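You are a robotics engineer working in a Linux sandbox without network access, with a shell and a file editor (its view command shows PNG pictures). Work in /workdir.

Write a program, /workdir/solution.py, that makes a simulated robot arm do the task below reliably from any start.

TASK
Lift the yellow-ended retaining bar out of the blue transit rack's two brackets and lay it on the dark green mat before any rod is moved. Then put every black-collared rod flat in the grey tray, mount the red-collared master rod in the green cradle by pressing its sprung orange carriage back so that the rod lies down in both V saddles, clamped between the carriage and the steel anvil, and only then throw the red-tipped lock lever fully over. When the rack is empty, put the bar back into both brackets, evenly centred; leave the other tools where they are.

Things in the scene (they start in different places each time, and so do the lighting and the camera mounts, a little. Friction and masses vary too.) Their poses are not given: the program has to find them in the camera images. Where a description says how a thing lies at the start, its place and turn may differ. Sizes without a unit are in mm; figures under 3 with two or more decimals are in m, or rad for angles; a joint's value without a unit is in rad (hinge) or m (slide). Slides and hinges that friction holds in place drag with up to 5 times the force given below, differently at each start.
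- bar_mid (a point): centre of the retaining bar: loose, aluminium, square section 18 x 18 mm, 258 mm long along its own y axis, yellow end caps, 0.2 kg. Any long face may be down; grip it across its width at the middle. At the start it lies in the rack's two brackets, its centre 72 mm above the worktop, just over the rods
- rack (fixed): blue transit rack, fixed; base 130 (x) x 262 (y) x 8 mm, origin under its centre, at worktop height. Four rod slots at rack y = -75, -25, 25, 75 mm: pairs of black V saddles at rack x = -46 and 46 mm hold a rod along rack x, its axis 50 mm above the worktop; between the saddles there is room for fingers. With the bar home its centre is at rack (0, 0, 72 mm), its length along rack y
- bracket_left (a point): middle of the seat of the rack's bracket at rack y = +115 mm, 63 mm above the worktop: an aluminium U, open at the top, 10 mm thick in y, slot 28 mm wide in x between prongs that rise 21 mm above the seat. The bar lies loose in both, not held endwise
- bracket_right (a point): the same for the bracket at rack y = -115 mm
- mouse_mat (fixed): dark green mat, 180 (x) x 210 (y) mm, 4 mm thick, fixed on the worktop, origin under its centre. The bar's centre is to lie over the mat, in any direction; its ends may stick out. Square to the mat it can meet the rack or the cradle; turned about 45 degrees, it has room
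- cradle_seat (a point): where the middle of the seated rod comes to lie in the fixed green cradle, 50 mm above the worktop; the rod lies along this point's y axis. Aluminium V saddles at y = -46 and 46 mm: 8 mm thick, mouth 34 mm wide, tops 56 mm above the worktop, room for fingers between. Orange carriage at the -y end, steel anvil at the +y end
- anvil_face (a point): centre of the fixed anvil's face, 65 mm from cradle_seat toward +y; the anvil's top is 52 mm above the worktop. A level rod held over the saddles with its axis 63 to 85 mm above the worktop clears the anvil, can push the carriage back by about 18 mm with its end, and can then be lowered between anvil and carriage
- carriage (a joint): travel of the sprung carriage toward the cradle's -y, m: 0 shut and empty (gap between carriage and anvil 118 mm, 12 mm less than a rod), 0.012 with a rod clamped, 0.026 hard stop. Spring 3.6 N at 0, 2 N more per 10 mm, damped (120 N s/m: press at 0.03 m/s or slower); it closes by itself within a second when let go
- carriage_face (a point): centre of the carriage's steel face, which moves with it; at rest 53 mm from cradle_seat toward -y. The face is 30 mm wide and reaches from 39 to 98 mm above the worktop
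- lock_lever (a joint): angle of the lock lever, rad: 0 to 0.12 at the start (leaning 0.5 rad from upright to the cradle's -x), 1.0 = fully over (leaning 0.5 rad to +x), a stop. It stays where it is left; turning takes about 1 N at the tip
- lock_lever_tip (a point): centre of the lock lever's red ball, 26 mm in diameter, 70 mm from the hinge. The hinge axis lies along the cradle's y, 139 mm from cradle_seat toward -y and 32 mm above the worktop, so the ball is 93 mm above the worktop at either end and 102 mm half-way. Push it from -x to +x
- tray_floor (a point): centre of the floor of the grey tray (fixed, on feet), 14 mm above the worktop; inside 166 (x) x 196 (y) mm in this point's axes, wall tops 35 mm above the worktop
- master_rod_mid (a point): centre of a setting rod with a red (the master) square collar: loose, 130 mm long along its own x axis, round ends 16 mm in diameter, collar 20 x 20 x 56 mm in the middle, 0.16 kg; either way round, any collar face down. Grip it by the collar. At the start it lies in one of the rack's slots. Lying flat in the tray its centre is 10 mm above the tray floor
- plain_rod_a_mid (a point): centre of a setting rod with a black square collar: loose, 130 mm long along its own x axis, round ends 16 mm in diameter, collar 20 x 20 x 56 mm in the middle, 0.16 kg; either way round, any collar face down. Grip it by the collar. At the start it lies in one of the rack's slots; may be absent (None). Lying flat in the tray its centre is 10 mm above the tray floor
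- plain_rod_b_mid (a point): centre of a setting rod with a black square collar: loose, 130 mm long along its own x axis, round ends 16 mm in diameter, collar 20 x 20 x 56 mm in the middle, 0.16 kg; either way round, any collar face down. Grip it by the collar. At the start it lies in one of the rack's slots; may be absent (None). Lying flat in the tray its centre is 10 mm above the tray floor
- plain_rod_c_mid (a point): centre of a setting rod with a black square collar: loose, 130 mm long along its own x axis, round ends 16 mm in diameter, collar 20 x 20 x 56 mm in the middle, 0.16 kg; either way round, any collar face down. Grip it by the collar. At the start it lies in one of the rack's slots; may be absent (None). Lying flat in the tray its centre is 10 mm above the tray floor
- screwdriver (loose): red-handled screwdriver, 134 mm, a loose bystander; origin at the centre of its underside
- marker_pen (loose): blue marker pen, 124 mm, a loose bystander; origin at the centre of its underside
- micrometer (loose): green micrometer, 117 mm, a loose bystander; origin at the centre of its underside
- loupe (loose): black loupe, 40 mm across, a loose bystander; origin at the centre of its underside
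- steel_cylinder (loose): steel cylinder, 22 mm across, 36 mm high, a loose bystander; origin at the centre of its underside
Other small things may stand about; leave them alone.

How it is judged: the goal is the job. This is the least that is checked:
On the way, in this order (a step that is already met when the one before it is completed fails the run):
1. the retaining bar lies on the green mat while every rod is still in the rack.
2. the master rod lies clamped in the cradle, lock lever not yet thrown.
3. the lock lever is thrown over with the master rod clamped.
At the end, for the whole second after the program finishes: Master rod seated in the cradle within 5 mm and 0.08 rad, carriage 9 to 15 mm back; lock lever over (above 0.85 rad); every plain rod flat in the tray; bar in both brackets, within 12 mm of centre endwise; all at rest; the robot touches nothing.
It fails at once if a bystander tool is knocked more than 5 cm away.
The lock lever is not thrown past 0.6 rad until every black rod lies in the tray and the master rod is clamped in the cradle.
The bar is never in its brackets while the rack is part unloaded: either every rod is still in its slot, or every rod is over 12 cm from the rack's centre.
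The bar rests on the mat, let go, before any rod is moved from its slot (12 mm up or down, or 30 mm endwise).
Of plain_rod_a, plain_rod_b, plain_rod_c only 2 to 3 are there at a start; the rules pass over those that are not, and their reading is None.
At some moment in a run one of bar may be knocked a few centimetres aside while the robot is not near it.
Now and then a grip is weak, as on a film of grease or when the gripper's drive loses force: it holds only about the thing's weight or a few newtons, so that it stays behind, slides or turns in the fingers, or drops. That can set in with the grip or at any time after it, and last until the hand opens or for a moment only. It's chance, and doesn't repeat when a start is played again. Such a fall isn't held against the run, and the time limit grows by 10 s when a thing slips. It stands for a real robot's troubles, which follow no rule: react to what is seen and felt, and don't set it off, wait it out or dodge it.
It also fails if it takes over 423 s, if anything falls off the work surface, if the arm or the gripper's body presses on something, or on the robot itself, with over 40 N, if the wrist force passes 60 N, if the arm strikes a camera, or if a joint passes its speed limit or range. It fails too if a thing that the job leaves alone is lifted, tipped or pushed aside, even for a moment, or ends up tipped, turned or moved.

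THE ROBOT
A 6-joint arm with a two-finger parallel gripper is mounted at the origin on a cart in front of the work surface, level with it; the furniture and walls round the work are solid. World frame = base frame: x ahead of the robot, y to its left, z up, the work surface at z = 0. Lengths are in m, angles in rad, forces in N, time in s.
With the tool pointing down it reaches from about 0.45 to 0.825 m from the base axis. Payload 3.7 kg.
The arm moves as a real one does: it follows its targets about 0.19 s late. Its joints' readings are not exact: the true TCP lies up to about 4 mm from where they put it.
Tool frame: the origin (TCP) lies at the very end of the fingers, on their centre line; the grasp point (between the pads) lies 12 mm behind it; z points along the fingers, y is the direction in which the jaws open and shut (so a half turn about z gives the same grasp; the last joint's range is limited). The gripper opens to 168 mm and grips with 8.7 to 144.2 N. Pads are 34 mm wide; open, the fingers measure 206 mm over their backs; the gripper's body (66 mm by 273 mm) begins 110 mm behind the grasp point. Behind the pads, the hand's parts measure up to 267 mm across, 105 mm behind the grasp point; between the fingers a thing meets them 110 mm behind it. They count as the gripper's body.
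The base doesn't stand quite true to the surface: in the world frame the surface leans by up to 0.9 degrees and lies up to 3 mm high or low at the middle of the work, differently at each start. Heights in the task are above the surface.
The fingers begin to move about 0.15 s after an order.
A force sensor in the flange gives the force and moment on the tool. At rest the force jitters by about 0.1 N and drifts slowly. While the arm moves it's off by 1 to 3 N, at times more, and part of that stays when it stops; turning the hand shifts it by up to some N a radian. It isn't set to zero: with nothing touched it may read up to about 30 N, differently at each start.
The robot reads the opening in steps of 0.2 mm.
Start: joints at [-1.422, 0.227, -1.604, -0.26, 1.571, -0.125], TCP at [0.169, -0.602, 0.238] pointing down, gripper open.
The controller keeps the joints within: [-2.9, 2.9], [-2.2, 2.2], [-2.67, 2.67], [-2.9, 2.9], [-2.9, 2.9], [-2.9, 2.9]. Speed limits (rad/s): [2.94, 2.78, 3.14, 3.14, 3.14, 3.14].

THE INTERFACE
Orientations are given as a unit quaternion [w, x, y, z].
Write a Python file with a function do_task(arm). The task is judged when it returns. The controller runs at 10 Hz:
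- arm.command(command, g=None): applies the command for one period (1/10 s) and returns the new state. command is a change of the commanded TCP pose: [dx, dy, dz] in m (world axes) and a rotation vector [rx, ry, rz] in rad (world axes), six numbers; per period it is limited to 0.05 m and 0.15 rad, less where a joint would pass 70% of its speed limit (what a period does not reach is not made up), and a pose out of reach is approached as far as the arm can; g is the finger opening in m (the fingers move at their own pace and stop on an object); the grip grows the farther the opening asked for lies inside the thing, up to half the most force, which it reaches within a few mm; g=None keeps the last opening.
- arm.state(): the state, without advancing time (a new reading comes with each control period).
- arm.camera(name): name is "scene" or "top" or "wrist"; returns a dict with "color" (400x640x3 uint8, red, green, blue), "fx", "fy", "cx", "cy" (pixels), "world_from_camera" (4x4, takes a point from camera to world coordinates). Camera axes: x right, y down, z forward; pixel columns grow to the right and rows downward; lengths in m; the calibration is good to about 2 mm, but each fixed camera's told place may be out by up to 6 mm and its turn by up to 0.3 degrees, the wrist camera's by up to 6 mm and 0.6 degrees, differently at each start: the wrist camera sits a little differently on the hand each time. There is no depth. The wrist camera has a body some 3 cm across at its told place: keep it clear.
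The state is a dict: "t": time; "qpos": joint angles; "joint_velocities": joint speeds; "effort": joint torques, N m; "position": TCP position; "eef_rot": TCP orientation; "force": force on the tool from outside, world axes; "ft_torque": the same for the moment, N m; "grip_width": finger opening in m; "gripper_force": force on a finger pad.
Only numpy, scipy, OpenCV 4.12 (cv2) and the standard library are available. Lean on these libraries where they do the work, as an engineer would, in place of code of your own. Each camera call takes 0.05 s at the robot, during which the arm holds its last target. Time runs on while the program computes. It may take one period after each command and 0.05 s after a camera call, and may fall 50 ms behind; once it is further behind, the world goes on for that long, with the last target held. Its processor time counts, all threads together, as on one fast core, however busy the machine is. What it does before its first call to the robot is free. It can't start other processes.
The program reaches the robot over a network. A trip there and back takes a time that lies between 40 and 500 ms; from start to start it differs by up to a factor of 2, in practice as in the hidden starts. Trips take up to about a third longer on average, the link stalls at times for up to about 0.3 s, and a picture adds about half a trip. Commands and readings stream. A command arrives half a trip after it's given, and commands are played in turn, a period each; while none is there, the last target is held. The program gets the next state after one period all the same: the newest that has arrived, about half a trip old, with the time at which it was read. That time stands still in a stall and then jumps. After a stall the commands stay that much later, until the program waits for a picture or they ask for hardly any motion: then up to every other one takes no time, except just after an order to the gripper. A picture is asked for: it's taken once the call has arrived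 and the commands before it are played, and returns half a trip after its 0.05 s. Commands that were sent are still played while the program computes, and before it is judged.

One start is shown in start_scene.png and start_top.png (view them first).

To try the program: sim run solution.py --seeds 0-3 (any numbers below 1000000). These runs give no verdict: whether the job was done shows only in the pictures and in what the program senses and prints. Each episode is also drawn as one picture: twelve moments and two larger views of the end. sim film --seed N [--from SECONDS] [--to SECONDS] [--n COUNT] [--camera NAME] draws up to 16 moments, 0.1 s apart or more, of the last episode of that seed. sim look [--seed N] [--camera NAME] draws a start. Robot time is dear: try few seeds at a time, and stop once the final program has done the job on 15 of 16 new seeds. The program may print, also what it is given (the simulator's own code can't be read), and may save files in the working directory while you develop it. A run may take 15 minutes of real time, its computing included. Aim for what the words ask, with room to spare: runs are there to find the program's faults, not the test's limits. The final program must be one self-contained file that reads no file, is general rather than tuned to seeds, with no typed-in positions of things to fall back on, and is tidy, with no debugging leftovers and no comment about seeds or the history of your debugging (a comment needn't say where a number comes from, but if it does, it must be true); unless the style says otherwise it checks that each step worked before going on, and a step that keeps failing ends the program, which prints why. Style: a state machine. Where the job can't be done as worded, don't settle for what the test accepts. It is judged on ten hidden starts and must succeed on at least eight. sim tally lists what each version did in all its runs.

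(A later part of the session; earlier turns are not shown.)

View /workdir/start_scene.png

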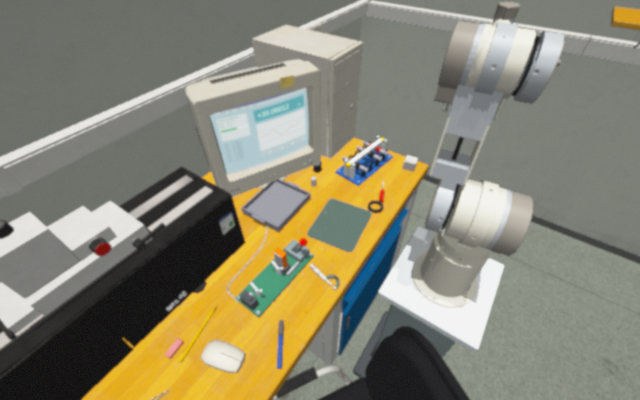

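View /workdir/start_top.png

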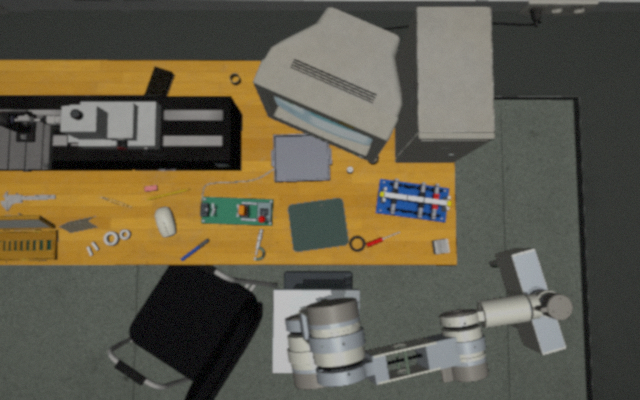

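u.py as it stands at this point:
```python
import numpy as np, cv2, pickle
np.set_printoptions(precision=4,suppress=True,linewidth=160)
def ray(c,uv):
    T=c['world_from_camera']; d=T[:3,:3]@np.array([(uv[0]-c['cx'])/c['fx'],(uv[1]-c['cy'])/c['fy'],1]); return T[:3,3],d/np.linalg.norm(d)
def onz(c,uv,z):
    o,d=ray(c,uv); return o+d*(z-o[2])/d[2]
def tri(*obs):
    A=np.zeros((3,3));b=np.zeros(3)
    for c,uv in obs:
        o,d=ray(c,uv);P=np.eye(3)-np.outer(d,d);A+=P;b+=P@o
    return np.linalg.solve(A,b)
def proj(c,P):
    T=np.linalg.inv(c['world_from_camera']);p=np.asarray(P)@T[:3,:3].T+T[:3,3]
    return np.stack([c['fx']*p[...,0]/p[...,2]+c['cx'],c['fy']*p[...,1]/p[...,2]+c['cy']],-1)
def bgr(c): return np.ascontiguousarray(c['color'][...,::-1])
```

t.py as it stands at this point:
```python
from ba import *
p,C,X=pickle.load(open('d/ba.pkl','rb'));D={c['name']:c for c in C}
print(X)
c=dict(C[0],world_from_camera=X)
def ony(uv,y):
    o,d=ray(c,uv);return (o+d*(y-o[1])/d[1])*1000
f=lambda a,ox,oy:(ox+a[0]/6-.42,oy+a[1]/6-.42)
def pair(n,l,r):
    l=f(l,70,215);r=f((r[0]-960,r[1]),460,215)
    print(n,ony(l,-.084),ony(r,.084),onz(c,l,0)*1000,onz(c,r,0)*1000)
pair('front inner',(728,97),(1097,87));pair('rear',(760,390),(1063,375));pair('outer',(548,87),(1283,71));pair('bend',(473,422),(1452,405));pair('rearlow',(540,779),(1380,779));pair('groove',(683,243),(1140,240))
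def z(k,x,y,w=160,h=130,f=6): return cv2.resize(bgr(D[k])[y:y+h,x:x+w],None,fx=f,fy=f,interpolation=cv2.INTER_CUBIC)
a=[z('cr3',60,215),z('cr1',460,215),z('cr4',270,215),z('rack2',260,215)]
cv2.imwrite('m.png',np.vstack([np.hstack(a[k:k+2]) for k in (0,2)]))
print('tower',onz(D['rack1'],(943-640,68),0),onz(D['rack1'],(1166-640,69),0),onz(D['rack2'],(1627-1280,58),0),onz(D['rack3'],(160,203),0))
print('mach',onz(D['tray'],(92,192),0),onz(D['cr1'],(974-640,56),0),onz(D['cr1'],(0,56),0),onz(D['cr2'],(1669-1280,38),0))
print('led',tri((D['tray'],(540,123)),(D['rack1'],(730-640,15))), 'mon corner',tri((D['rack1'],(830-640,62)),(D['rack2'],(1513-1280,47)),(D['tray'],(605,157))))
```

```bash
cd /workdir; cat > solution.py <<'E'
"""Unload the transit rack, clamp the master rod, lock it and put the retaining bar back.

The job is a state machine (class Job) in which every step is checked with the wrist camera
before the next one starts. Poses are 4x4 matrices in the worktop's frame, in m and rad.
A loose thing's own x axis is taken along its length.
"""
import itertools
from collections import Counter
from dataclasses import dataclass, replace
from enum import Enum, auto

import cv2
import numpy as np
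from scipy.optimize import least_squares, minimize
from scipy.spatial.transform import Rotation

cv2.setNumThreads(1)

# The arm and the hand.
PERIOD = 0.1
SHOULDER_HEIGHT, SHOULDER_OFFSET = 0.3096, 0.078
UPPER_ARM, FOREARM, WRIST_LINK, TOOL_LENGTH = 0.3346, 0.3257, 0.2302, 0.3134
JOINT_RANGE = np.array([2.8, 2.1, 2.52, 2.8, 2.8, 2.82])
JOINT_SPEED = 1.5
FULLY_OPEN = 0.168
FINGER_THICKNESS, FINGER_HALF_WIDTH, PAD_HALF_WIDTH = 0.0176, 0.017, 0.0155
BODY_HALF_DEPTH, BODY_HALF_SPAN, BODY_START, BODY_END = 0.033, 0.1365, 0.122, 0.24
CAMERA_RADIUS = 0.02

# Speeds, forces and margins.
TRAVEL_SPEED, LIFT_SPEED, PUSH_SPEED, CREEP_SPEED = 0.30, 0.10, 0.02, 0.005
BUMP_FORCE, TOUCH_FORCE = 15.0, 8.0
SQUEEZE = 0.004
JAW_PLAY = 0.013
KEEP_CLEAR = 0.008
LOOK_HEIGHT = 0.15
MAX_TRIES = 5

# The fixtures, each in its own frame. An outline is (half x, half y, bottom, top).
OUTLINES = {
    "rack": (0.065, 0.131, 0.0, 0.008),
    "mat": (0.090, 0.105, 0.0, 0.004),
    "tray": (0.088, 0.103, 0.009, 0.035),
    "cradle": (0.050, 0.132, 0.0, 0.008),
}
SEAT_FROM_PLATE_CENTRE = 0.036
ROD_AXIS_HEIGHT, BAR_HOME_HEIGHT, PRONG_HEIGHT, RACKED_COLLAR_TOP = 0.050, 0.072, 0.084, 0.060
MAT_TOP, TRAY_FLOOR, TRAY_HALF_INSIDE = 0.004, 0.014, np.array([0.083, 0.098])
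PRESS_HEIGHT, PRESS_START, PRESS_END = 0.075, 0.018, -0.006
LEVER_HINGE, LEVER_LENGTH, LEVER_LEAN = np.array([0.0, -0.139, 0.032]), 0.070, 0.5
BALL_RADIUS = 0.013

# Keep-out zones for the cell's permanent furniture: (x, y, yaw, half x, half y, height).
FURNITURE = [
    (0.845, -0.410, 0.0, 0.222, 0.112, 0.45),    # computer tower
    (0.878, -0.101, -0.404, 0.200, 0.213, 0.49),  # monitor
    (0.696, 0.770, 0.0, 0.110, 0.500, 0.40),     # measuring machine
]


class Fault(Exception):
    """A step went wrong, and may be tried again."""


@dataclass(frozen=True)
class Kind:
    """A kind of loose thing. Its parts are (offset from the middle, half length, half width)."""
    name: str
    colour: str
    length: float
    width: float
    coloured_part: tuple
    steel_part: tuple


BAR = Kind("bar", "yellow", 0.258, 0.018, (0.122, 0.007, 0.009), (0.0, 0.115, 0.009))
PLAIN = Kind("black rod", "black", 0.130, 0.020, (0.0, 0.028, 0.010), (0.0465, 0.0185, 0.008))
MASTER = replace(PLAIN, name="master rod", colour="red")


# ---------------------------------------------------------------- geometry

def shift(x=0.0, y=0.0, z=0.0):
    pose = np.eye(4)
    pose[:3, 3] = x, y, z
    return pose


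def turn(axis, angle):
    i, j = {"x": (1, 2), "y": (2, 0), "z": (0, 1)}[axis]
    pose = np.eye(4)
    pose[i, i] = pose[j, j] = np.cos(angle)
    pose[j, i] = np.sin(angle)
    pose[i, j] = -pose[j, i]
    return pose


def spin(rotation_vector):
    pose = np.eye(4)
    pose[:3, :3] = cv2.Rodrigues(np.asarray(rotation_vector, float))[0]
    return pose


def transform(pose, points):
    return np.asarray(points) @ pose[:3, :3].T + pose[:3, 3]


def lying(x, y, z, yaw, pitch=0.0):
    return shift(x, y, z) @ turn("z", yaw) @ turn("y", pitch)


def heading(pose):
    return np.arctan2(pose[1, 0], pose[0, 0])


def wrap(angle):
    return (angle + np.pi) % (2 * np.pi) - np.pi


def axis_points(kind, pose, count=2):
    return pose[:3, 3] + np.linspace(-0.5, 0.5, count)[:, None] * kind.length * pose[:3, 0]


def lies_at(thing, goal, along, across, angle):
    """Whether a thing lies at the goal, either way round."""
    local = np.linalg.inv(goal) @ thing
    return (abs(local[0, 3]) < along and np.hypot(*local[1:3, 3]) < across
            and abs(local[0, 0]) > np.cos(angle))


DOWN = turn("x", np.pi)
END_FOR_END = turn("z", np.pi)


def tool_pose(joints):
    q1, q2, q3, q4, q5, q6 = joints
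    return (turn("z", q1) @ shift(0, SHOULDER_OFFSET, SHOULDER_HEIGHT)
            @ turn("y", q2) @ shift(z=UPPER_ARM) @ turn("y", -q3) @ shift(z=FOREARM)
            @ turn("y", q4) @ shift(z=WRIST_LINK) @ turn("z", q5 - np.pi / 2)
            @ turn("y", np.pi / 2) @ shift(z=TOOL_LENGTH) @ turn("z", q6 + np.pi))


def joints_for(pose):
    """Inverse of tool_pose, elbow up. Out of reach, the elbow comes out straight or folded."""
    wrist = pose[:3, 3] - TOOL_LENGTH * pose[:3, 2]
    radius = max(np.hypot(*wrist[:2]), SHOULDER_OFFSET)
    q1 = np.arctan2(wrist[1], wrist[0]) - np.arcsin(SHOULDER_OFFSET / radius)
    axes = turn("z", -q1) @ pose
    sway, dip = np.arcsin(axes[1, 2]), np.arctan2(-axes[2, 2], axes[0, 2])
    out = np.sqrt(radius ** 2 - SHOULDER_OFFSET ** 2) - WRIST_LINK * np.sin(dip)
    up = wrist[2] - SHOULDER_HEIGHT - WRIST_LINK * np.cos(dip)
    cosine = (out ** 2 + up ** 2 - UPPER_ARM ** 2 - FOREARM ** 2) / (2 * UPPER_ARM * FOREARM)
    elbow = np.arccos(np.clip(cosine, -1, 1))
    q2 = np.arctan2(out, up) - np.arctan2(FOREARM * np.sin(elbow),
                                          UPPER_ARM + FOREARM * np.cos(elbow))
    x_axis = (turn("z", -sway) @ turn("y", -dip) @ axes)[:3, 0]
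    return np.array([q1, q2, -elbow, dip - q2 - elbow, sway + np.pi / 2,
                     np.arctan2(-x_axis[1], x_axis[2])])


def reachable(pose):
    joints = joints_for(pose)
    return joints[2] < -0.3 and np.all(np.abs(joints) < JOINT_RANGE)


def path_coordinates(pose):
    """Position, yaw and tilt vector; the yaw is unwrapped so as to stay in the wrist's range."""
    swing = np.cross([0, 0, -1], pose[:3, 2])
    tilt = swing / np.sinc(np.arccos(min(-pose[2, 2], 1.0)) / np.pi)
    base = joints_for(pose)[0]
    return np.r_[pose[:3, 3], base + wrap(heading(spin(-tilt) @ pose) - base), tilt[:2]]


def path_pose(coordinates):
    x, y, z, yaw, *tilt = coordinates
    return shift(x, y, z) @ spin([*tilt, 0]) @ turn("z", yaw) @ DOWN


def distance_to_boxes(points, boxes):
    """Least distance from the points to any upright box; negative inside one."""
    x, y, yaw, half_x, half_y, height = np.transpose(boxes)
    dx, dy = points[:, :1] - x, points[:, 1:2] - y
    beyond = np.stack([np.abs(dx * np.cos(yaw) + dy * np.sin(yaw)) - half_x,
                       np.abs(dy * np.cos(yaw) - dx * np.sin(yaw)) - half_y,
                       points[:, 2:] - height])
    outside = np.linalg.norm(np.maximum(beyond, 0), axis=0)
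    return (outside + np.minimum(beyond.max(axis=0), 0)).min()


# ---------------------------------------------------------------- pictures

def ramp(value, zero, one):
    return np.clip((value - zero) / (one - zero), 0, 1)


def colour_maps(rgb):
    """How far each pixel belongs to each material, 0 to 1; little changed by shadows."""
    red, green, blue = np.moveaxis(rgb, -1, 0)
    total, brightest = red + green + blue + 1, rgb.max(axis=-1)
    warmth, greenness = (red - blue) / total, (green - red) / total
    hue = green / (red + 1)
    neutral = ramp((brightest - rgb.min(axis=-1)) / total, 0.10, 0.05)
    return {
        "wood": ramp(warmth, 0.10, 0.17) * ramp(hue, 0.55, 0.65),
        "rack": ramp(warmth, -0.10, -0.20),
        "mat": ramp(greenness, 0.015, 0.045) * ramp(warmth, -0.16, -0.11),
        "cradle": ramp(greenness, 0.07, 0.12) * ramp((green - blue) / total, 0.0, 0.04),
        "tray": neutral * ramp(greenness, 0.04, 0.02) * ramp(brightest, 35, 55),
        "yellow": ramp(warmth, 0.10, 0.17) * ramp(hue, 0.86, 0.92),
        "red": ramp(warmth, 0.15, 0.30) * ramp(hue, 0.52, 0.42),
        "black": ramp(brightest, 75, 45) * ramp(brightest - rgb.min(axis=-1), 22, 10),
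        "steel": neutral * ramp(brightest, 50, 80),
    }


def sample(image, pixels):
    return cv2.remap(image, pixels.astype(np.float32), None, cv2.INTER_LINEAR)


def patch(along, across, offset, half_length, half_width, rim=0.007):
    """Weights giving the contrast between a rectangle (or a mirrored pair) and its surround."""
    depth = np.minimum(half_length - np.abs(np.abs(along) - offset), half_width - np.abs(across))
    weights = np.tanh(depth / 0.003) * (depth > -rim)
    inner, outer = np.maximum(weights, 0), np.minimum(weights, 0)
    return inner / inner.sum() - outer / outer.sum()


class Picture:
    def __init__(self, shot):
        self.rgb = shot["color"].astype(np.float32)
        self.maps = colour_maps(self.rgb)
        self.intrinsics = np.array([[shot["fx"], 0, shot["cx"]], [0, shot["fy"], shot["cy"]],
                                    [0, 0, 1]])
        self.pose = np.array(shot["world_from_camera"])
        self.joints = None

    def projection(self, pose=None):
        return self.intrinsics @ np.linalg.inv(self.pose if pose is None else pose)[:3]

    def project(self, points, pose=None):
        pixels = transform(self.projection(pose), points)
        return pixels[..., :2] / pixels[..., 2:]

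    def layers(self, *names):
        return np.dstack([self.maps[name] for name in names])


class Plan:
    """A square, level grid on which pictures are seen from straight above."""
    STEP = 0.003

    def __init__(self, centre, half_size):
        self.size = 2 * round(half_size / self.STEP) + 1
        self.corner = np.asarray(centre[:2]) - self.size // 2 * self.STEP

    def cells(self, points):
        return (points[..., :2] - self.corner) / self.STEP

    def view(self, picture, image, height):
        grid = np.array([[self.STEP, 0, self.corner[0]], [0, self.STEP, self.corner[1]],
                         [0, 0, height], [0, 0, 1]])
        return cv2.warpPerspective(image, picture.projection() @ grid, (self.size, self.size),
                                   flags=cv2.INTER_LINEAR | cv2.WARP_INVERSE_MAP)

    def search(self, views, template, radius, count):
        """The best places (x, y, index of the view, yaw) for a template(along, across)."""
        reach = round(radius / self.STEP)
        y, x = np.mgrid[-reach:reach + 1, -reach:reach + 1] * self.STEP
        yaws = np.radians(np.arange(-90, 90, 4))
        templates = [template(x * np.cos(yaw) + y * np.sin(yaw), y * np.cos(yaw) - x * np.sin(yaw))
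                     for yaw in yaws]
        scores = np.array([[cv2.matchTemplate(view, weights.astype(np.float32), cv2.TM_CCORR)
                            for weights in templates] for view in views])
        best = scores.max(axis=(0, 1))
        peaks = np.argwhere(best == cv2.dilate(best, np.ones((9, 9), np.uint8)))
        places = []
        for row, column in sorted(peaks, key=lambda peak: -best[tuple(peak)])[:count]:
            view, yaw = np.unravel_index(scores[..., row, column].argmax(), scores.shape[:2])
            places.append((*(self.corner + (np.array([column, row]) + reach) * self.STEP),
                           view, yaws[yaw]))
        return places


def spot_fixtures(top):
    """Rough x, y and yaw of each fixture's outline in the overhead picture."""
    plan = Plan((0.5, 0.0), 0.65)
    places = {}
    for name, (half_x, half_y, _, height) in OUTLINES.items():
        def template(along, across):
            weights = patch(along, across, 0.0, half_x, half_y, rim=0.015)
            return np.dstack([weights, -weights])

        view = plan.view(top, top.layers(name, "wood"), height)
        x, y, _, yaw = plan.search([view], template, 0.17, 1)[0]
        places[name] = np.array([x, y, yaw])
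    x, y, yaw = places["cradle"]
    arcs = [transform(lying(x, y, 0, yaw + extra) @ shift(y=SEAT_FROM_PLATE_CENTRE),
                      [ball_centre(angle) + [0, side, 0] for angle in np.linspace(0, 1, 9)
                       for side in (-0.015, 0, 0.015)]) for extra in (0, np.pi)]
    redness = [sample(top.maps["red"], top.project(arc)[None]).sum() for arc in arcs]
    places["cradle"][2] += np.pi * np.argmax(redness)
    return places


def ball_centre(angle):
    lean = angle - LEVER_LEAN
    return LEVER_HINGE + LEVER_LENGTH * np.array([np.sin(lean), 0, np.cos(lean)])


def lever_angle(pictures, cradle):
    """The lever's angle, from where on its arc the red ball is seen."""
    angles = np.linspace(-0.1, 1.1, 121)
    balls = transform(cradle, [ball_centre(angle) for angle in angles])
    scores = 0
    for picture in pictures:
        distance = np.linalg.norm(balls.mean(axis=0) - picture.pose[:3, 3])
        size = 2 * round(picture.intrinsics[0, 0] * BALL_RADIUS / distance) + 1
        disc = cv2.getStructuringElement(cv2.MORPH_ELLIPSE, (size, size)).astype(np.float32)
        cover = cv2.filter2D(picture.maps["red"], -1, disc / disc.sum())
        scores = scores + sample(cover, picture.project(balls)[None])[0] / len(pictures)
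    if scores.max() < 0.5:
        raise Fault("the lever's ball is not to be seen")
    return angles[scores.argmax()]


class Matcher:
    """Finds one kind of loose thing by laying its pattern over wrist pictures."""
    HEIGHTS = np.arange(0.011, 0.09, 0.013)

    def __init__(self, kind, pictures):
        self.kind, self.pictures = kind, pictures
        self.images = [cv2.GaussianBlur(picture.layers(kind.colour, "steel"), (0, 0), 1.0)
                       for picture in pictures]
        self.radius = kind.length / 2 + 0.008
        self.along, self.across = np.meshgrid(np.linspace(-self.radius, self.radius, 109),
                                              np.linspace(-0.018, 0.018, 25))
        self.weights = self.template(self.along, self.across)

    def template(self, along, across):
        return np.dstack([patch(along, across, *self.kind.coloured_part),
                          0.5 * patch(along, across, *self.kind.steel_part)])

    def strips(self, pose):
        """From each picture, the strip in which a thing at this pose would show."""
        centre, axis = pose[:3, 3], pose[:3, 0]
        strips = []
        for picture, image in zip(self.pictures, self.images):
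            facing = picture.pose[:3, 3] - centre
            facing -= axis * (facing @ axis)
            facing /= np.linalg.norm(facing)
            points = (centre + facing * self.kind.width / 2 + self.along[..., None] * axis
                      + self.across[..., None] * np.cross(facing, axis))
            strips.append(sample(image, picture.project(points)))
        return np.array(strips)

    def score(self, pose):
        return (self.strips(pose) * self.weights).sum() / len(self.pictures)

    def is_there(self, pose):
        """Whether every picture shows the colour standing out, and both parts on both halves."""
        strips = self.strips(pose)
        contrast = (strips * self.weights)[..., 0].sum(axis=(1, 2)).min()
        fills = []
        for half in (self.along < 0, self.along > 0):
            inner = np.maximum(self.weights, 0) * half[..., None]
            fills.append((strips * inner).sum(axis=(1, 2)) / inner.sum(axis=(0, 1)))
        return contrast > 0.45 and np.min(fills) > 0.45

    def refine(self, guess):
        steps = np.diag([0.002, 0.002, 0.005, 0.03, 0.08])
        fit = minimize(lambda p: 0.3 * p[4] ** 2 - self.score(lying(*p)), guess,
                       method="Nelder-Mead",
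                       options={"initial_simplex": np.vstack([guess, guess + steps]),
                                "xatol": 5e-4, "fatol": 1e-4, "maxfev": 300})
        return lying(*fit.x)

    def find(self, near):
        """Poses of all the things of this kind round about a point, best match first."""
        plan = Plan(near, 0.14 + self.radius)
        views = [sum(plan.view(picture, image, height + self.kind.width / 2)
                     for picture, image in zip(self.pictures, self.images))
                 for height in self.HEIGHTS]
        found = []
        count = 6 if self.kind is PLAIN else 2
        for x, y, view, yaw in plan.search(views, self.template, self.radius, count):
            pose = self.refine(np.array([x, y, self.HEIGHTS[view], yaw, 0.0]))
            if self.is_there(pose) and all(np.linalg.norm((pose - other)[:3, 3]) > 0.015
                                           for other in found):
                found.append(pose)
        return found


# ---------------------------------------------------------------- calibration

class Calibration:
    """Camera mount, joint offsets, worktop plane and fixture poses, fitted all together.

    The fit lays the fixtures' outlines and the open fingers' edges over their borders
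    with the bare worktop in the wrist pictures.
    """
    PRIOR = np.r_[[0.008] * 3, [0.004] * 3, [0.003] * 5, 0.012, 0.012, 0.003, 0.5, [1.0] * 12]

    def __init__(self, told_mount, places):
        self.told_mount = told_mount
        self.start = np.r_[np.zeros(15), np.ravel([places[name] for name in OUTLINES])]
        self.set(self.start)

    def set(self, values):
        self.values = values
        self.mount = self.told_mount @ shift(*values[3:6]) @ spin(values[:3])
        self.joint_offsets = np.r_[0, values[6:11]]
        self.worktop_from_base = shift(0.5, 0, values[13]) @ spin([*values[11:13], 0]) @ shift(-0.5)
        self.edge_bias = values[14]
        self.fixtures = {name: lying(x, y, 0, yaw)
                         for name, (x, y, yaw) in zip(OUTLINES, values[15:].reshape(-1, 3))}

    def true_pose(self, joint_readings):
        return self.worktop_from_base @ tool_pose(joint_readings + self.joint_offsets)

    def told_pose(self, pose):
        joints = joints_for(np.linalg.inv(self.worktop_from_base) @ pose)
        return tool_pose(joints - self.joint_offsets)

    def place(self, picture):
        picture.pose = self.true_pose(picture.joints) @ self.mount

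    def frame(self, name, picture):
        return self.fixtures[name] if name in OUTLINES else picture.pose @ np.linalg.inv(self.mount)

    def silhouette(self, picture):
        """Yields (part, points along one edge, a point inside the part), in the part's frame."""
        for name, (half_x, half_y, bottom, top) in OUTLINES.items():
            eye = transform(np.linalg.inv(self.fixtures[name]), picture.pose[:3, 3])
            half = np.array([half_x, half_y])
            for axis, side in itertools.product((0, 1), (-1, 1)):
                points = np.zeros((25, 3))
                points[:, axis] = side * half[axis]
                points[:, 1 - axis] = np.linspace(-1, 1, 25) * (half[1 - axis] - 0.016)
                points[:, 2] = bottom if side * eye[axis] > half[axis] else top
                yield name, points, (0, 0, points[0, 2])
        for side in (-1, 1):
            pad, back = side * FULLY_OPEN / 2, side * (FULLY_OPEN / 2 + FINGER_THICKNESS)
            for first, last in (
                    ((-PAD_HALF_WIDTH, pad, -0.005), (-PAD_HALF_WIDTH, pad, -0.05)),
                    ((FINGER_HALF_WIDTH, back, -0.005), (FINGER_HALF_WIDTH, back, -0.055)),
                    ((PAD_HALF_WIDTH, pad + side * 0.002, 0), (PAD_HALF_WIDTH, pad + side * 0.006, 0)),
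                    ((FINGER_HALF_WIDTH, back - side * 0.006, 0), (FINGER_HALF_WIDTH, back - side * 0.002, 0))):
                yield "finger", np.linspace(first, last, 8), (0, (pad + back) / 2, -0.01)

    def measure_edges(self, picture, reach):
        """Yields (part, model points, where they are seen, outward normal) for each edge."""
        steps = np.arange(-reach - 3, reach + 3.1, 0.5)
        for name, points, inner_point in self.silhouette(picture):
            frame = self.frame(name, picture)
            if transform(np.linalg.inv(picture.pose) @ frame, points)[:, 2].min() < 0.1:
                continue
            pixels = picture.project(transform(frame, points))
            normal = (pixels[-1] - pixels[0])[::-1] * [1, -1]
            normal *= np.sign(normal @ (pixels[0] - picture.project(transform(frame, inner_point))))
            normal /= np.linalg.norm(normal)
            scan = pixels[:, None] + steps[:, None] * normal
            wood = sample(picture.maps["wood"], scan) > 0.5
            own = sample(picture.maps[name], scan) > 0.5 if name in OUTLINES else ~wood
            brightness = sample(picture.rgb, scan).sum(axis=-1)
            wood, own, brightness = (np.lib.stride_tricks.sliding_window_view(row, 12, axis=1)
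                                     for row in (wood, own, brightness))
            crossing = (own[..., 1:4].all(axis=-1) & ~wood[..., 5] & wood[..., 6:].all(axis=-1)
                        & (brightness.min(axis=-1) > 30))
            rows = np.flatnonzero(crossing.any(axis=1))
            if len(rows) == 0:
                continue
            middles = steps[5:-6] + 0.25
            nearest = np.where(crossing[rows], np.abs(middles), np.inf).argmin(axis=1)
            slopes = np.diff(brightness[rows, nearest, 2:10]) ** 2 + 1e-6
            offsets = middles[nearest] + slopes @ np.arange(-1.5, 2, 0.5) / slopes.sum(axis=1)
            yield name, points[rows], pixels[rows] + offsets[:, None] * normal, normal

    def edge_errors(self, pictures, edges):
        errors = []
        for picture, measured in zip(pictures, edges):
            self.place(picture)
            cameras = {name: np.linalg.inv(self.frame(name, picture)) @ picture.pose
                       for name in {edge[0] for edge in measured}}
            errors += [(picture.project(points, cameras[name]) - seen) @ normal + self.edge_bias
                       for name, points, seen, normal in measured]
        return np.concatenate(errors)

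    def fit(self, pictures):
        def residuals(values, edges, scale):
            self.set(values)
            errors = self.edge_errors(pictures, edges)
            robust = np.sign(errors) * scale * np.sqrt(np.log1p((errors / scale) ** 2))
            return np.r_[robust, (values - self.start) / self.PRIOR]

        for reach, scale in ((26, 4.0), (10, 1.0), (3, 0.5)):
            for picture in pictures:
                self.place(picture)
            edges = [list(self.measure_edges(picture, reach)) for picture in pictures]
            if not any(edges):
                raise Fault("no outlines are to be seen")
            self.set(least_squares(residuals, self.values, args=(edges, scale), max_nfev=8,
                                   x_scale=np.minimum(self.PRIOR, 0.01), ftol=1e-3).x)
        errors = np.abs(self.edge_errors(pictures, edges))
        parts = np.concatenate([[name] * len(points) for measured in edges
                                for name, points, _, _ in measured])
        for name in (*OUTLINES, "finger"):
            if np.count_nonzero(errors[parts == name] < 1.0) < 50:
                raise Fault(f"the {name}'s outline does not fit the pictures")


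# ---------------------------------------------------------------- motion

class Robot:
    """Moves the hand along smooth, checked paths, watching the wrist force and the grip."""

    def __init__(self, arm, calibration):
        self.arm, self.calibration = arm, calibration
        self.state = arm.state()
        self.sent = tool_pose(self.state["qpos"])
        self.forces = [np.array(self.state["force"])]
        self.opening = FULLY_OPEN
        self.held = None
        self.obstacles = list(FURNITURE)
        self.body = np.array([
            (x, y, -z) for x in (-BODY_HALF_DEPTH, 0, BODY_HALF_DEPTH)
            for y in np.linspace(-BODY_HALF_SPAN, BODY_HALF_SPAN, 15)
            for z in (BODY_START, BODY_END)])

    @property
    def target(self):
        return self.calibration.true_pose(joints_for(self.sent))

    @property
    def pose(self):
        return self.calibration.true_pose(self.state["qpos"])

    def clearance(self, pose):
        lens = (pose @ self.calibration.mount)[None, :3, 3]
        return min(distance_to_boxes(transform(pose, self.body), self.obstacles),
                   distance_to_boxes(lens, self.obstacles) - CAMERA_RADIUS)

    def can_take(self, *poses):
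        return all(reachable(pose) and self.clearance(pose) > KEEP_CLEAR for pose in poses)

    def step(self, pose=None):
        told = self.sent if pose is None else self.calibration.told_pose(pose)
        rotation = Rotation.from_matrix(told[:3, :3] @ self.sent[:3, :3].T).as_rotvec()
        self.state = self.arm.command(np.r_[(told - self.sent)[:3, 3], rotation], self.opening)
        self.sent = told
        self.forces.append(np.array(self.state["force"]))
        if self.held and self.state["grip_width"] < self.held.width - 0.0025:
            kind, self.held = self.held, None
            raise Fault(f"the {kind.name} slipped out of the fingers")

    def wait(self, periods):
        for _ in range(periods):
            self.step()

    def settle(self):
        """Waits for the arm to reach its target, or to stand still short of it."""
        for _ in range(15):
            self.step()
            gap = np.linalg.norm((tool_pose(self.state["qpos"]) - self.sent)[:3, 3])
            if gap < 0.0007 and np.abs(self.state["joint_velocities"]).max() < 0.015:
                return

    def resync(self):
        """Takes the pose of the free, resting arm as the one that was last commanded."""
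        self.wait(15)
        self.sent = tool_pose(self.state["qpos"])

    def follow(self, curve, speed, stop=None, ease=True):
        """Runs along curve(0..1). Returns False, backed off to where it was, if stop() fires."""
        poses = [curve(u) for u in np.linspace(0, 1, 21)]
        length = np.linalg.norm(np.diff([pose[:3, 3] for pose in poses], axis=0), axis=1).max()
        swing = np.abs(np.diff([joints_for(pose) for pose in poses], axis=0)).max()
        duration = 20 * max(length / speed, swing / JOINT_SPEED)
        if ease:
            duration = max(1.5 * duration, 2.6 * np.sqrt(20 * length))
        count = int(duration / PERIOD) + 1
        for u in np.arange(1, count + 1) / count:
            self.step(curve(u * u * (3 - 2 * u) if ease else u))
            if stop and stop():
                self.retract()
                return False
            if np.linalg.norm(self.forces[-1] - np.median(self.forces[-12:], axis=0)) > BUMP_FORCE:
                self.retract()
                raise Fault("the hand ran into something")
        return True

    def retract(self):
        """Takes the target back to where the arm was last read to be."""
        self.move_target(self.pose)
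        self.wait(6)

    def move_target(self, goal):
        start, end = path_coordinates(self.target), path_coordinates(goal)
        count = int(np.linalg.norm((end - start) / [0.03, 0.03, 0.03, 0.1, 0.1, 0.1])) + 1
        for coordinates in np.linspace(start, end, count + 1)[1:]:
            self.step(path_pose(coordinates))

    def line(self, goal, speed=LIFT_SPEED, stop=None, ease=True):
        start, end = path_coordinates(self.target), path_coordinates(goal)
        return self.follow(lambda u: path_pose(start + u * (end - start)), speed, stop, ease)

    def rise(self, height):
        target = self.target
        if target[2, 3] < height:
            self.line(shift(z=height - target[2, 3]) @ target)

    def travel(self, goal):
        """Goes to the goal along the least bowed curve that stays in reach and clear."""
        start, end = path_coordinates(self.target), path_coordinates(goal)
        least = min(self.clearance(self.target), self.clearance(goal), KEEP_CLEAR) - 0.002
        size = min(np.linalg.norm(end - start), 0.3)
        fractions = np.linspace(0, 1, 25)[1:-1]
        bows = [0, 0.03, -0.03, 0.06, -0.06, 0.09, 0.12, 0.16, 0.2]
        for first, second in sorted(itertools.product(bows, bows), key=np.linalg.norm):
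            def curve(u):
                coordinates = start + u * (end - start)
                coordinates[0] -= 3 * u * (1 - u) * (first * (1 - u) + second * u)
                return path_pose(coordinates)

            if all(reachable(curve(u)) and self.clearance(curve(u))
                   > least + 0.05 * size * np.sin(np.pi * u) for u in fractions):
                return self.follow(curve, TRAVEL_SPEED)
        raise Fault("there is no clear way to the next pose")

    def feel(self, goal, speed, force=TOUCH_FORCE):
        """Moves straight to the goal, or until something resists. Returns whether it did."""
        way = (goal - self.target)[:3, 3]
        way /= np.linalg.norm(way) + 1e-9
        before = np.mean(self.forces[-2:], axis=0)

        def resisted():
            return (before - self.forces[-1]) @ way > force

        if not self.line(goal, speed, resisted, ease=speed > PUSH_SPEED):
            return True
        self.settle()
        if resisted():
            self.retract()
            return True
        return False

    def set_fingers(self, opening):
        """Opens or closes the fingers, and waits until they have stopped."""
        self.opening = opening
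        widths = [self.state["grip_width"]]
        for _ in range(30):
            self.step()
            widths.append(self.state["grip_width"])
            if abs(widths[-1] - opening) < 0.001:
                return
            if len(widths) > 10 and np.ptp(widths[-5:]) < 0.0003:
                return

    def picture(self):
        self.settle()
        picture = Picture(self.arm.camera("wrist"))
        picture.joints = joints_for(picture.pose @ np.linalg.inv(self.calibration.told_mount))
        self.calibration.place(picture)
        return picture

    def view(self, point, yaw=0.0, offset=(0.0, 0.0), height=LOOK_HEIGHT):
        """Takes a wrist picture of a point, with the hand open and leaning as it has to."""
        for pull, lean in itertools.product((0, 0.03, -0.03, 0.06, -0.06, 0.1),
                                            np.radians([10, 15, 5, 0, 20, -5, -10, -15])):
            pose = turn("y", -lean) @ turn("z", yaw) @ DOWN
            camera = pose @ self.calibration.mount
            sight = camera[:3, :3] @ [0, -0.06, 1]
            aim = camera[:3, 3] + sight * (point[2] - height - camera[2, 3]) / sight[2]
            pose = shift(*(point[:2] - aim[:2] + offset - [pull, 0]), height) @ pose
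            if reachable(pose) and self.clearance(pose) > 2 * KEEP_CLEAR:
                self.opening = FULLY_OPEN
                self.travel(pose)
                if self.state["grip_width"] < FULLY_OPEN - 0.001:
                    self.set_fingers(FULLY_OPEN)
                return self.picture()
        raise Fault("there is no room to look at the work")

    def stereo(self, point, height=LOOK_HEIGHT):
        side = 1 if self.target[1, 3] > point[1] else -1
        return [self.view(point, 0.0, np.array([0.01, 0.04]) * sign, height)
                for sign in (side, -side)]


# ---------------------------------------------------------------- grips

@dataclass(frozen=True)
class Grip:
    """How a thing sits in the fingers: the hand's pitch, and the TCP's way past its axis."""
    kind: Kind
    pitch: float
    depth: float
    slide: float = 0.0

    def thing_from_tool(self):
        return shift(x=-self.slide) @ turn("y", self.pitch) @ DOWN @ shift(z=self.depth)

    def hand(self, thing, roll):
        return thing @ turn("x", roll) @ self.thing_from_tool()


def deepest_grip(kind, room, roll, pitch):
    """How far past the thing's axis the TCP may go, with this much room under the axis."""
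    finger_back = (kind.width + JAW_PLAY) / 2 + FINGER_THICKNESS
    corner = finger_back * abs(np.sin(roll)) + FINGER_HALF_WIDTH * abs(np.sin(pitch))
    return (room - corner) / (np.cos(roll) * np.cos(pitch))


ROLLS = np.radians(sorted(range(-30, 31, 2), key=abs))
PITCHES = np.radians([0, -6, 6, -10, 10, -14, 14, -18, 18, -24, 24])


def least_roll(robot, grip, things):
    """The smallest roll with which the hand can hold a thing at each of these poses."""
    for roll in ROLLS:
        if robot.can_take(*(grip.hand(thing, roll) for thing in things)):
            return roll
    return None


def raised(pose, height):
    return shift(z=max(height - pose[2, 3], 0)) @ pose


def plan_transfer(robot, kind, thing, room, goals, goal_room, carry_height):
    """Chooses the most upright way to take a thing and bring it to one of the goals.

    goals holds (cost, poses the thing passes through); the last pose is where it is let go.
    Returns the grip, the hand's pose to take the thing, the thing's poses and the roll there.
    """
    best, lowest = None, np.inf
    for pitch, start in itertools.product(PITCHES, (thing, thing @ END_FOR_END)):
        grip = Grip(kind, pitch, 0.003)
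        roll = least_roll(robot, grip, [start, raised(start, carry_height)])
        if roll is None:
            continue
        start_yaw = path_coordinates(grip.hand(start, roll))[3]
        detour = abs(start_yaw - path_coordinates(robot.target)[3])
        pick_cost = 2 * abs(roll) + abs(pitch) + 0.03 * detour
        for (cost, poses), way_round in itertools.product(goals, (np.eye(4), END_FOR_END)):
            if pick_cost + cost >= lowest:
                continue
            poses = [pose @ way_round for pose in poses]
            goal_roll = least_roll(robot, grip, [raised(poses[0], carry_height), *poses])
            if goal_roll is None:
                continue
            depth = min(deepest_grip(kind, room, roll, pitch),
                        deepest_grip(kind, goal_room, goal_roll, pitch))
            swing = abs(path_coordinates(grip.hand(poses[0], goal_roll))[3] - start_yaw)
            cost += pick_cost + 2 * abs(goal_roll) + 0.03 * swing
            if depth > -0.004 and cost < lowest:
                chosen = replace(grip, depth=depth)
                best, lowest = (chosen, chosen.hand(start, roll), poses, goal_roll), cost
    if best is None:
        raise Fault(f"the {kind.name} lies where the hand cannot take it")
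    return best


# ---------------------------------------------------------------- the job

class State(Enum):
    SURVEY = auto()
    CHECK_BAR_ON_MAT = auto()
    LAY_BAR_ON_MAT = auto()
    CHECK_PLAIN_RODS = auto()
    STOW_PLAIN_ROD = auto()
    CHECK_MASTER = auto()
    MOUNT_MASTER = auto()
    CHECK_LEVER = auto()
    THROW_LEVER = auto()
    CHECK_BAR_HOME = auto()
    RETURN_BAR = auto()
    RECOVER = auto()
    DONE = auto()
    FAILED = auto()


class Job:
    """Each CHECK state looks, then passes on to the next step or to the action that is due.

    An action leads back to its CHECK state, directly or, after a Fault, through RECOVER.
    """

    def __init__(self, arm):
        self.top = Picture(arm.camera("top"))
        told_mount = (np.linalg.inv(tool_pose(arm.state()["qpos"]))
                      @ arm.camera("wrist")["world_from_camera"])
        self.rough_places = spot_fixtures(self.top)
        self.calibration = Calibration(told_mount, self.rough_places)
        self.robot = Robot(arm, self.calibration)
        self.rack = self.mat = self.tray = self.cradle = None
        self.pictures, self.pictured = [], None
        self.last_seen = {}
        self.thing = None
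        self.grip = None
        self.plain_count = 0
        self.stowed = []
        self.resume = State.SURVEY
        self.trouble = ""

    def run(self):
        state, tries = State.SURVEY, Counter()
        while state not in (State.DONE, State.FAILED):
            step = state, len(self.stowed)
            tries[step] += 1
            if state.name.startswith("CHECK"):
                self.resume = state
            elif state is State.RECOVER and tries[step, self.resume] < MAX_TRIES:
                tries[step, self.resume] += 1
            elif state is State.RECOVER or tries[step] > MAX_TRIES:
                print(f"Giving up: {self.resume.name} keeps failing: {self.trouble}.")
                state = State.FAILED
                continue
            self.report(state.name)
            try:
                state = getattr(self, state.name.lower())()
            except Fault as fault:
                self.trouble = str(fault)
                self.report(self.trouble)
                state = State.RECOVER
        self.robot.wait(5)
        self.report(state.name)

    def report(self, text):
        print(f"{self.robot.state['t']:6.1f} s  {text}")

    # Where things belong.

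    def bar_home(self):
        return self.rack @ lying(0, 0, BAR_HOME_HEIGHT, np.pi / 2)

    def seat(self, along=0.0, height=ROD_AXIS_HEIGHT):
        return self.cradle @ lying(0, along, height, np.pi / 2)

    def rack_slots(self):
        return [self.rack @ shift(0, y, ROD_AXIS_HEIGHT) for y in (0.075, 0.025, -0.025, -0.075)]

    def is_stowed(self, rod):
        ends = transform(np.linalg.inv(self.tray), axis_points(PLAIN, rod))
        return (np.all(np.abs(ends[:, :2]) < TRAY_HALF_INSIDE + 0.002) and abs(rod[2, 0]) < 0.12
                and abs(rod[2, 3] - TRAY_FLOOR - PLAIN.width / 2) < 0.005)

    def mat_spots(self):
        """Places for the bar near the mat's middle, cheaper the more room they leave."""
        plan = Plan(self.mat[:3, 3], 0.25)
        on_mat = transform(np.linalg.inv(self.mat), np.dstack([
            *np.meshgrid(*(plan.corner[:, None] + np.arange(plan.size) * plan.STEP)),
            np.zeros((plan.size, plan.size))]))
        inset = np.min(OUTLINES["mat"][:2] - np.abs(on_mat[..., :2]), axis=-1)
        overhead = Plan(self.rough_places["mat"], 0.25)
        colours = overhead.view(self.top, self.top.rgb, 0.0)
        like_mat = np.abs(colours - np.median(colours[inset > 0.02], axis=0)).max(axis=-1) < 45
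        free = ((overhead.view(self.top, self.top.maps["wood"], 0.0) > 0.5)
                | (np.abs(inset) < 0.009) | ((inset > 0) & like_mat))
        room = cv2.distanceTransform(free.astype(np.uint8), cv2.DIST_L2, 5) * plan.STEP
        spots = []
        for x, y, yaw in itertools.product((0, 0.015, 0.03), (-0.02, 0, 0.02), range(0, 180, 10)):
            bar = shift(x, y) @ lying(*self.mat[:2, 3], MAT_TOP + BAR.width / 2, np.radians(yaw))
            gap = sample(room, plan.cells(axis_points(BAR, bar, 25))[None]).min()
            if gap > 0.02:
                spots.append((10 * max(0.05 - gap, 0) + np.hypot(x, y), [bar]))
        return sorted(spots, key=lambda spot: spot[0])[:24]

    def tray_spots(self):
        """Places for a rod in the tray, packed towards one side but clear of the others."""
        inner_half = TRAY_HALF_INSIDE - 0.006
        spots = []
        for x, y, yaw in itertools.product((-0.008, 0, 0.008), np.linspace(-0.06, 0.06, 21),
                                           np.radians([0, -10, 10, -20, 20])):
            local = lying(x, y, TRAY_FLOOR + PLAIN.width / 2, yaw)
            corners = transform(local, list(itertools.product((-0.065, 0.065), (-0.008, 0.008), [0])))
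            if np.any(np.abs(corners[:, :2]) > inner_half):
                continue
            rod = self.tray @ local
            others = [np.abs(transform(np.linalg.inv(rod), axis_points(PLAIN, other, 27)))
                      for other in self.stowed]
            crowding = max([0] + [
                np.max(np.minimum(half_x - points[:, 0], half_y - points[:, 1]))
                for points in others for half_x, half_y in ((0.078, 0.026), (0.030, 0.047))])
            if crowding < 0.008:
                spots.append((60 * crowding + abs(yaw) + 2 * rod[0, 3] - 4 * rod[1, 3], [rod]))
        return sorted(spots, key=lambda spot: spot[0])[:30]

    # Looking.

    def look(self, kind, point):
        """The things of a kind near a point; fresh pictures of that point are used again."""
        if self.pictured is None or np.linalg.norm(self.pictured - point) > 0.04:
            self.pictures = self.robot.stereo(point, LOOK_HEIGHT + (0.04 if kind is BAR else 0))
            self.pictured = point
        return Matcher(kind, self.pictures).find(point)

    def search(self, kind, wanted=lambda thing: True):
        """Looks for a thing where it was last, and then all over the work, nearest first."""
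        stations = [fixture[:3, 3] for fixture in (self.rack, self.mat, self.tray, self.cradle)]
        stations += [(a + b) / 2 for a, b in ((stations[0], stations[1]), (stations[0], stations[2]),
                                              (stations[1], stations[3]))]
        first = self.last_seen[kind]
        for point in [first] + sorted(stations, key=lambda s: np.linalg.norm(s - first)):
            for thing in filter(wanted, self.look(kind, np.r_[point[:2], 0.04])):
                self.last_seen[kind] = thing[:3, 3]
                return thing
        raise Fault(f"the {kind.name} is nowhere to be seen")

    def check_hold(self):
        """Looks at the thing in the hand. Returns how far it has slid since the last look."""
        picture = self.robot.picture()
        matcher = Matcher(self.grip.kind, [picture])
        hand = self.calibration.true_pose(picture.joints)
        thing = hand @ np.linalg.inv(self.grip.thing_from_tool())
        slides = np.arange(-0.015, 0.0151, 0.0005)
        scores = [matcher.score(thing @ shift(x=slide)) for slide in slides]
        slide = slides[np.argmax(scores)]
        if max(scores) < 0.5 or abs(self.grip.slide + slide) > 0.012:
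            raise Fault(f"the {self.grip.kind.name} has moved in the fingers")
        self.grip = replace(self.grip, slide=self.grip.slide + slide)
        return slide

    # Handling.

    def at_rest(self, kind, thing):
        """Tidies a measured pose with what the thing lies on; adds the room under its axis."""
        homes = [self.bar_home()] if kind is BAR else self.rack_slots()
        room = kind.width / 2 - 0.0015
        for home in homes:
            if lies_at(thing, home, 0.02, 0.007, 0.06):
                if kind is BAR:
                    return (lying(*thing[:2, 3], BAR_HOME_HEIGHT, heading(thing)),
                            BAR_HOME_HEIGHT - RACKED_COLLAR_TOP - 0.0015)
                return home @ shift(x=(np.linalg.inv(home) @ thing)[0, 3]), room + 0.004
        floor = 0.0
        for fixture, name, height in ((self.mat, "mat", MAT_TOP), (self.tray, "tray", TRAY_FLOOR)):
            if np.all(np.abs((np.linalg.inv(fixture) @ thing)[:2, 3]) < OUTLINES[name][:2]):
                floor = height
        if abs(thing[2, 3] - floor - kind.width / 2) < 0.004 and abs(thing[2, 0]) < 0.07:
            return lying(*thing[:2, 3], floor + kind.width / 2, heading(thing)), room
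        return thing, room - 0.002

    def fetch(self, kind, goals, goal_room, carry_height):
        """Takes self.thing and brings it over the best goal. Returns that goal's poses and roll."""
        robot = self.robot
        thing, room = self.at_rest(kind, self.thing)
        carry_height = max(carry_height, thing[2, 3] + 0.03)
        self.grip, hand, poses, roll = plan_transfer(robot, kind, thing, room, goals, goal_room,
                                                     carry_height)
        self.pictured = None
        robot.opening = kind.width + JAW_PLAY
        robot.travel(raised(hand, 0.135))
        robot.set_fingers(robot.opening)
        robot.settle()
        if (robot.feel(shift(z=kind.width + 0.008) @ hand, LIFT_SPEED)
                or robot.feel(hand, PUSH_SPEED)):
            if robot.pose[2, 3] > hand[2, 3] + 0.005:
                raise Fault(f"the fingers cannot get down beside the {kind.name}")
        robot.set_fingers(kind.width - SQUEEZE)
        if not -0.002 < robot.state["grip_width"] - kind.width < 0.009:
            raise Fault(f"the fingers did not close on the {kind.name}")
        robot.held = kind
        robot.line(shift(z=carry_height - thing[2, 3]) @ hand)
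        robot.travel(self.grip.hand(raised(poses[0], carry_height), roll))
        robot.settle()
        return poses, roll

    def lower(self, goal, roll, slow_from=0.012):
        """Lowers the held thing until it rests. Returns how far above the goal that was."""
        robot = self.robot
        hand = self.grip.hand(goal, roll)
        if not robot.feel(shift(z=slow_from) @ hand, LIFT_SPEED / 2):
            robot.feel(shift(z=-0.001) @ hand, CREEP_SPEED)
        return robot.pose[2, 3] - hand[2, 3]

    def let_go(self):
        robot, kind = self.robot, self.grip.kind
        self.last_seen[kind] = robot.pose[:3, 3]
        robot.held = None
        robot.set_fingers(kind.width + JAW_PLAY)
        robot.wait(2)
        robot.rise(0.135)

    # The states.

    def survey(self):
        robot, fixtures = self.robot, self.calibration.fixtures
        rack, mat, tray, cradle = (fixtures[name][:3, 3] for name in OUTLINES)
        pictures = [robot.view(rack, -np.pi / 2, (-0.03, 0), 0.17)]
        robot.resync()
        pictures += [robot.view(mat, 0.0, (0.03, 0), 0.2),
                     robot.view(cradle, np.pi / 2, (-0.03, 0), 0.17),
                     robot.view(cradle), robot.view(tray, 0.0, (0, 0), 0.19)]
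        self.pictured = np.r_[rack[:2], 0.04]
        self.pictures = robot.stereo(self.pictured, LOOK_HEIGHT + 0.02)
        self.calibration.fit(pictures + self.pictures)
        self.rack, self.mat, self.tray, plate = (self.calibration.fixtures[name] for name in OUTLINES)
        self.cradle = plate @ shift(y=SEAT_FROM_PLATE_CENTRE)
        carriage_and_lever = self.cradle @ shift(y=-0.103)
        robot.obstacles = FURNITURE + [
            (*self.rack[:2, 3], heading(self.rack), 0.025, 0.12, PRONG_HEIGHT),
            (*carriage_and_lever[:2, 3], heading(self.cradle), 0.047, 0.05, 0.11)]
        self.last_seen = dict.fromkeys((BAR, PLAIN, MASTER), self.rack[:3, 3])
        return State.CHECK_BAR_ON_MAT

    def check_bar_on_mat(self):
        self.thing = self.search(BAR)
        local = np.linalg.inv(self.mat) @ self.thing
        if (np.all(np.abs(local[:2, 3]) < np.array(OUTLINES["mat"][:2]) - 0.03)
                and axis_points(BAR, local)[:, 2].max() < MAT_TOP + BAR.width / 2 + 0.007):
            return State.CHECK_PLAIN_RODS
        self.trouble = "the bar does not lie on the mat"
        return State.LAY_BAR_ON_MAT

    def lay_bar_on_mat(self):
        (goal,), roll = self.fetch(BAR, self.mat_spots(), BAR.width / 2 - 0.001, 0.115)
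        self.lower(shift(z=BAR.width / 2 * abs(np.sin(roll))) @ goal, roll)
        self.let_go()
        return State.CHECK_BAR_ON_MAT

    def check_plain_rods(self):
        astray = []
        if self.plain_count:
            rods = self.look(PLAIN, np.r_[self.tray[:2, 3], 0.03])
            self.stowed = [rod for rod in rods if self.is_stowed(rod)]
            astray = [rod for rod in rods if not self.is_stowed(rod)]
        if not astray:
            astray = self.look(PLAIN, np.r_[self.rack[:2, 3], 0.04])
        self.plain_count = min(max(self.plain_count, len(self.stowed) + len(astray), 2), 3)
        if not astray and len(self.stowed) >= self.plain_count:
            return State.CHECK_MASTER
        self.thing = (max(astray, key=lambda rod: rod[2, 3] + 0.05 * rod[1, 3]) if astray
                      else self.search(PLAIN, lambda rod: not self.is_stowed(rod)))
        self.trouble = "a black rod does not lie flat in the tray"
        return State.STOW_PLAIN_ROD

    def stow_plain_rod(self):
        (goal,), roll = self.fetch(PLAIN, self.tray_spots(), PLAIN.width / 2 - 0.0015, 0.112)
        self.lower(shift(z=PLAIN.width / 2 * abs(np.sin(roll))) @ goal, roll)
        self.let_go()
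        return State.CHECK_PLAIN_RODS

    def check_master(self):
        self.thing = self.search(MASTER)
        if lies_at(self.thing, self.seat(), 0.0035, 0.004, 0.06):
            return State.CHECK_LEVER
        self.trouble = "the master rod is not seated in the cradle"
        return State.MOUNT_MASTER

    def mount_master(self):
        robot = self.robot
        route = [self.seat(PRESS_START, PRESS_HEIGHT), self.seat(PRESS_END, PRESS_HEIGHT),
                 self.seat(PRESS_END), self.seat(-0.001)]
        (ready, pressed, down, clamped), roll = self.fetch(MASTER, [(0, route)], 0.025, 0.14)
        self.check_hold()
        robot.line(self.grip.hand(raised(ready, 0.13), roll))
        if robot.feel(self.grip.hand(ready, roll), LIFT_SPEED / 2):
            raise Fault("the master rod met something over the cradle")
        for _ in range(2):
            robot.feel(self.grip.hand(pressed, roll), PUSH_SPEED * 0.75, BUMP_FORCE + 3)
            if abs(self.check_hold()) < 0.0025:
                break
        else:
            robot.line(self.grip.hand(ready, roll), PUSH_SPEED)
            raise Fault("the master rod slides in the fingers when it presses the carriage")
        short = self.lower(down, roll)
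        robot.feel(self.grip.hand(shift(z=short) @ clamped, roll), CREEP_SPEED * 2)
        self.let_go()
        return State.CHECK_MASTER

    def check_lever(self):
        self.thing = self.search(MASTER)
        if not lies_at(self.thing, self.seat(), 0.0045, 0.005, 0.075):
            return State.CHECK_MASTER
        if lever_angle(self.pictures, self.cradle) > 0.93:
            return State.CHECK_BAR_HOME
        self.trouble = "the lever is not fully over"
        return State.THROW_LEVER

    def throw_lever(self):
        robot = self.robot
        behind = BALL_RADIUS + PAD_HALF_WIDTH
        start = transform(self.cradle, ball_centre(0.0) - [behind + 0.008, 0, 0])
        end = transform(self.cradle, ball_centre(1.0) - [behind - 0.001, 0, 0])
        for lean in PITCHES:
            hand = turn("z", heading(self.cradle)) @ turn("y", lean) @ DOWN @ shift(z=0.007)
            first, last = shift(*start) @ hand, shift(*end) @ hand
            if robot.can_take(raised(first, 0.135), first, last, raised(last, 0.135)):
                break
        else:
            raise Fault("the hand cannot reach the lever")
        self.pictured = None
        robot.opening = 0.0
        robot.travel(raised(first, 0.135))
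        robot.set_fingers(0.0)
        robot.settle()
        if robot.feel(first, LIFT_SPEED / 2):
            raise Fault("the fingers cannot get down beside the lever")
        back = shift(*(-0.008 * self.cradle[:3, 0]))
        if not robot.feel(back @ last, PUSH_SPEED, 12.0):
            robot.feel(last, CREEP_SPEED)
        robot.line(back @ robot.target)
        robot.rise(0.135)
        return State.CHECK_LEVER

    def check_bar_home(self):
        self.thing = self.search(BAR)
        if lies_at(self.thing, self.bar_home(), 0.006, 0.007, 0.05):
            return State.DONE
        self.trouble = "the bar does not lie centred in both brackets"
        return State.RETURN_BAR

    def return_bar(self):
        robot = self.robot
        (home,), roll = self.fetch(BAR, [(0, [self.bar_home()])], 0.012, 0.125)
        self.check_hold()
        home = shift(z=BAR.width / 2 * (abs(np.sin(roll)) + np.cos(roll) - 1)) @ home
        robot.line(self.grip.hand(raised(home, 0.122), roll))
        robot.settle()
        self.lower(home, roll, slow_from=0.028)
        self.let_go()
        return State.CHECK_BAR_HOME

    def recover(self):
        """Frees the hand: a thing still in it is laid down, to be gripped afresh."""
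        robot = self.robot
        self.pictured = None
        if robot.held:
            self.set_down()
        else:
            if self.grip:
                self.last_seen[self.grip.kind] = robot.pose[:3, 3]
            robot.settle()
            if self.grip and robot.opening < self.grip.kind.width:
                robot.set_fingers(self.grip.kind.width + JAW_PLAY)
            robot.rise(0.135)
        return self.resume

    def set_down(self):
        robot, kind = self.robot, self.grip.kind
        spots = {BAR: self.mat_spots, PLAIN: self.tray_spots,
                 MASTER: lambda: [(0, [slot]) for slot in self.rack_slots()]}[kind]()
        choices = []
        for (cost, (spot,)), way_round in itertools.product(spots, (np.eye(4), END_FOR_END)):
            goal = spot @ way_round
            roll = least_roll(robot, self.grip, [raised(goal, 0.15), goal])
            if roll is not None:
                choices.append((cost + 2 * abs(roll), goal, roll))
        if not choices:
            raise Fault(f"there is nowhere to lay the {kind.name} down")
        _, goal, roll = min(choices, key=lambda choice: choice[0])
        robot.rise(0.15)
        robot.travel(self.grip.hand(raised(goal, 0.15), roll))
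        robot.settle()
        self.lower(shift(z=0.002) @ goal, roll, slow_from=0.02)
        self.let_go()


def do_task(arm):
    Job(arm).run()
E
cat > t.py <<'E'
from u import *
import time, solution as S
P,L=pickle.load(open('d/p1.pkl','rb'))
for i in (0,150,200,400):
    q=L[i][0]['qpos'];T=S.tool_pose(q);print(abs(S.joints_for(T)-q).max(),abs(S.path_pose(S.path_coordinates(T))-T).max(),S.path_coordinates(T))
t=time.process_time();top=S.Picture(P[0]);pl=S.spot_fixtures(top);print(pl,time.process_time()-t)
X=np.linalg.inv(S.tool_pose(P[2]['state']['qpos']))@P[2]['world_from_camera']
D={}
for p in P[3:]:
    if p['cam']=='wrist':
        c=S.Picture(p);c.joints=S.joints_for(c.pose@np.linalg.inv(X));D[p['name']]=c
for names in (['a','rack1','rack3','rack4','mat','tray','cr1','cr2','cr3','cr5'],['a','rack1','rack3','mat','tray','cr2','cr3']):
    t=time.process_time();C=S.Calibration(X,pl);C.fit([D[n] for n in names]);print(C.values,time.process_time()-t)
for c in D.values():C.place(c)
for k in (S.BAR,S.PLAIN,S.MASTER):
    t=time.process_time();m=S.Matcher(k,[D['rack1'],D['rack2']]);f=m.find(C.fixtures['rack'][:3,3]);print(k.name,time.process_time()-t)
    for T in f:print((np.linalg.inv(C.fixtures['rack'])@T)[:3,[3,0]].T.ravel(),m.score(T))
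print(S.lever_angle([D['cr1'],D['cr5']],C.fixtures['cradle']@S.shift(y=.036)))
c=D['cr1'];c2=D['rack1'];c3=D['tray']
rows=[np.hstack([cv2.resize(x.maps[k],None,fx=.5,fy=.5) for x in (top,c,c2,c3)]) for k in c.maps]
cv2.imwrite('m.png',np.vstack(rows)*255)
E
OMP_NUM_THREADS=1 python3 t.py
```

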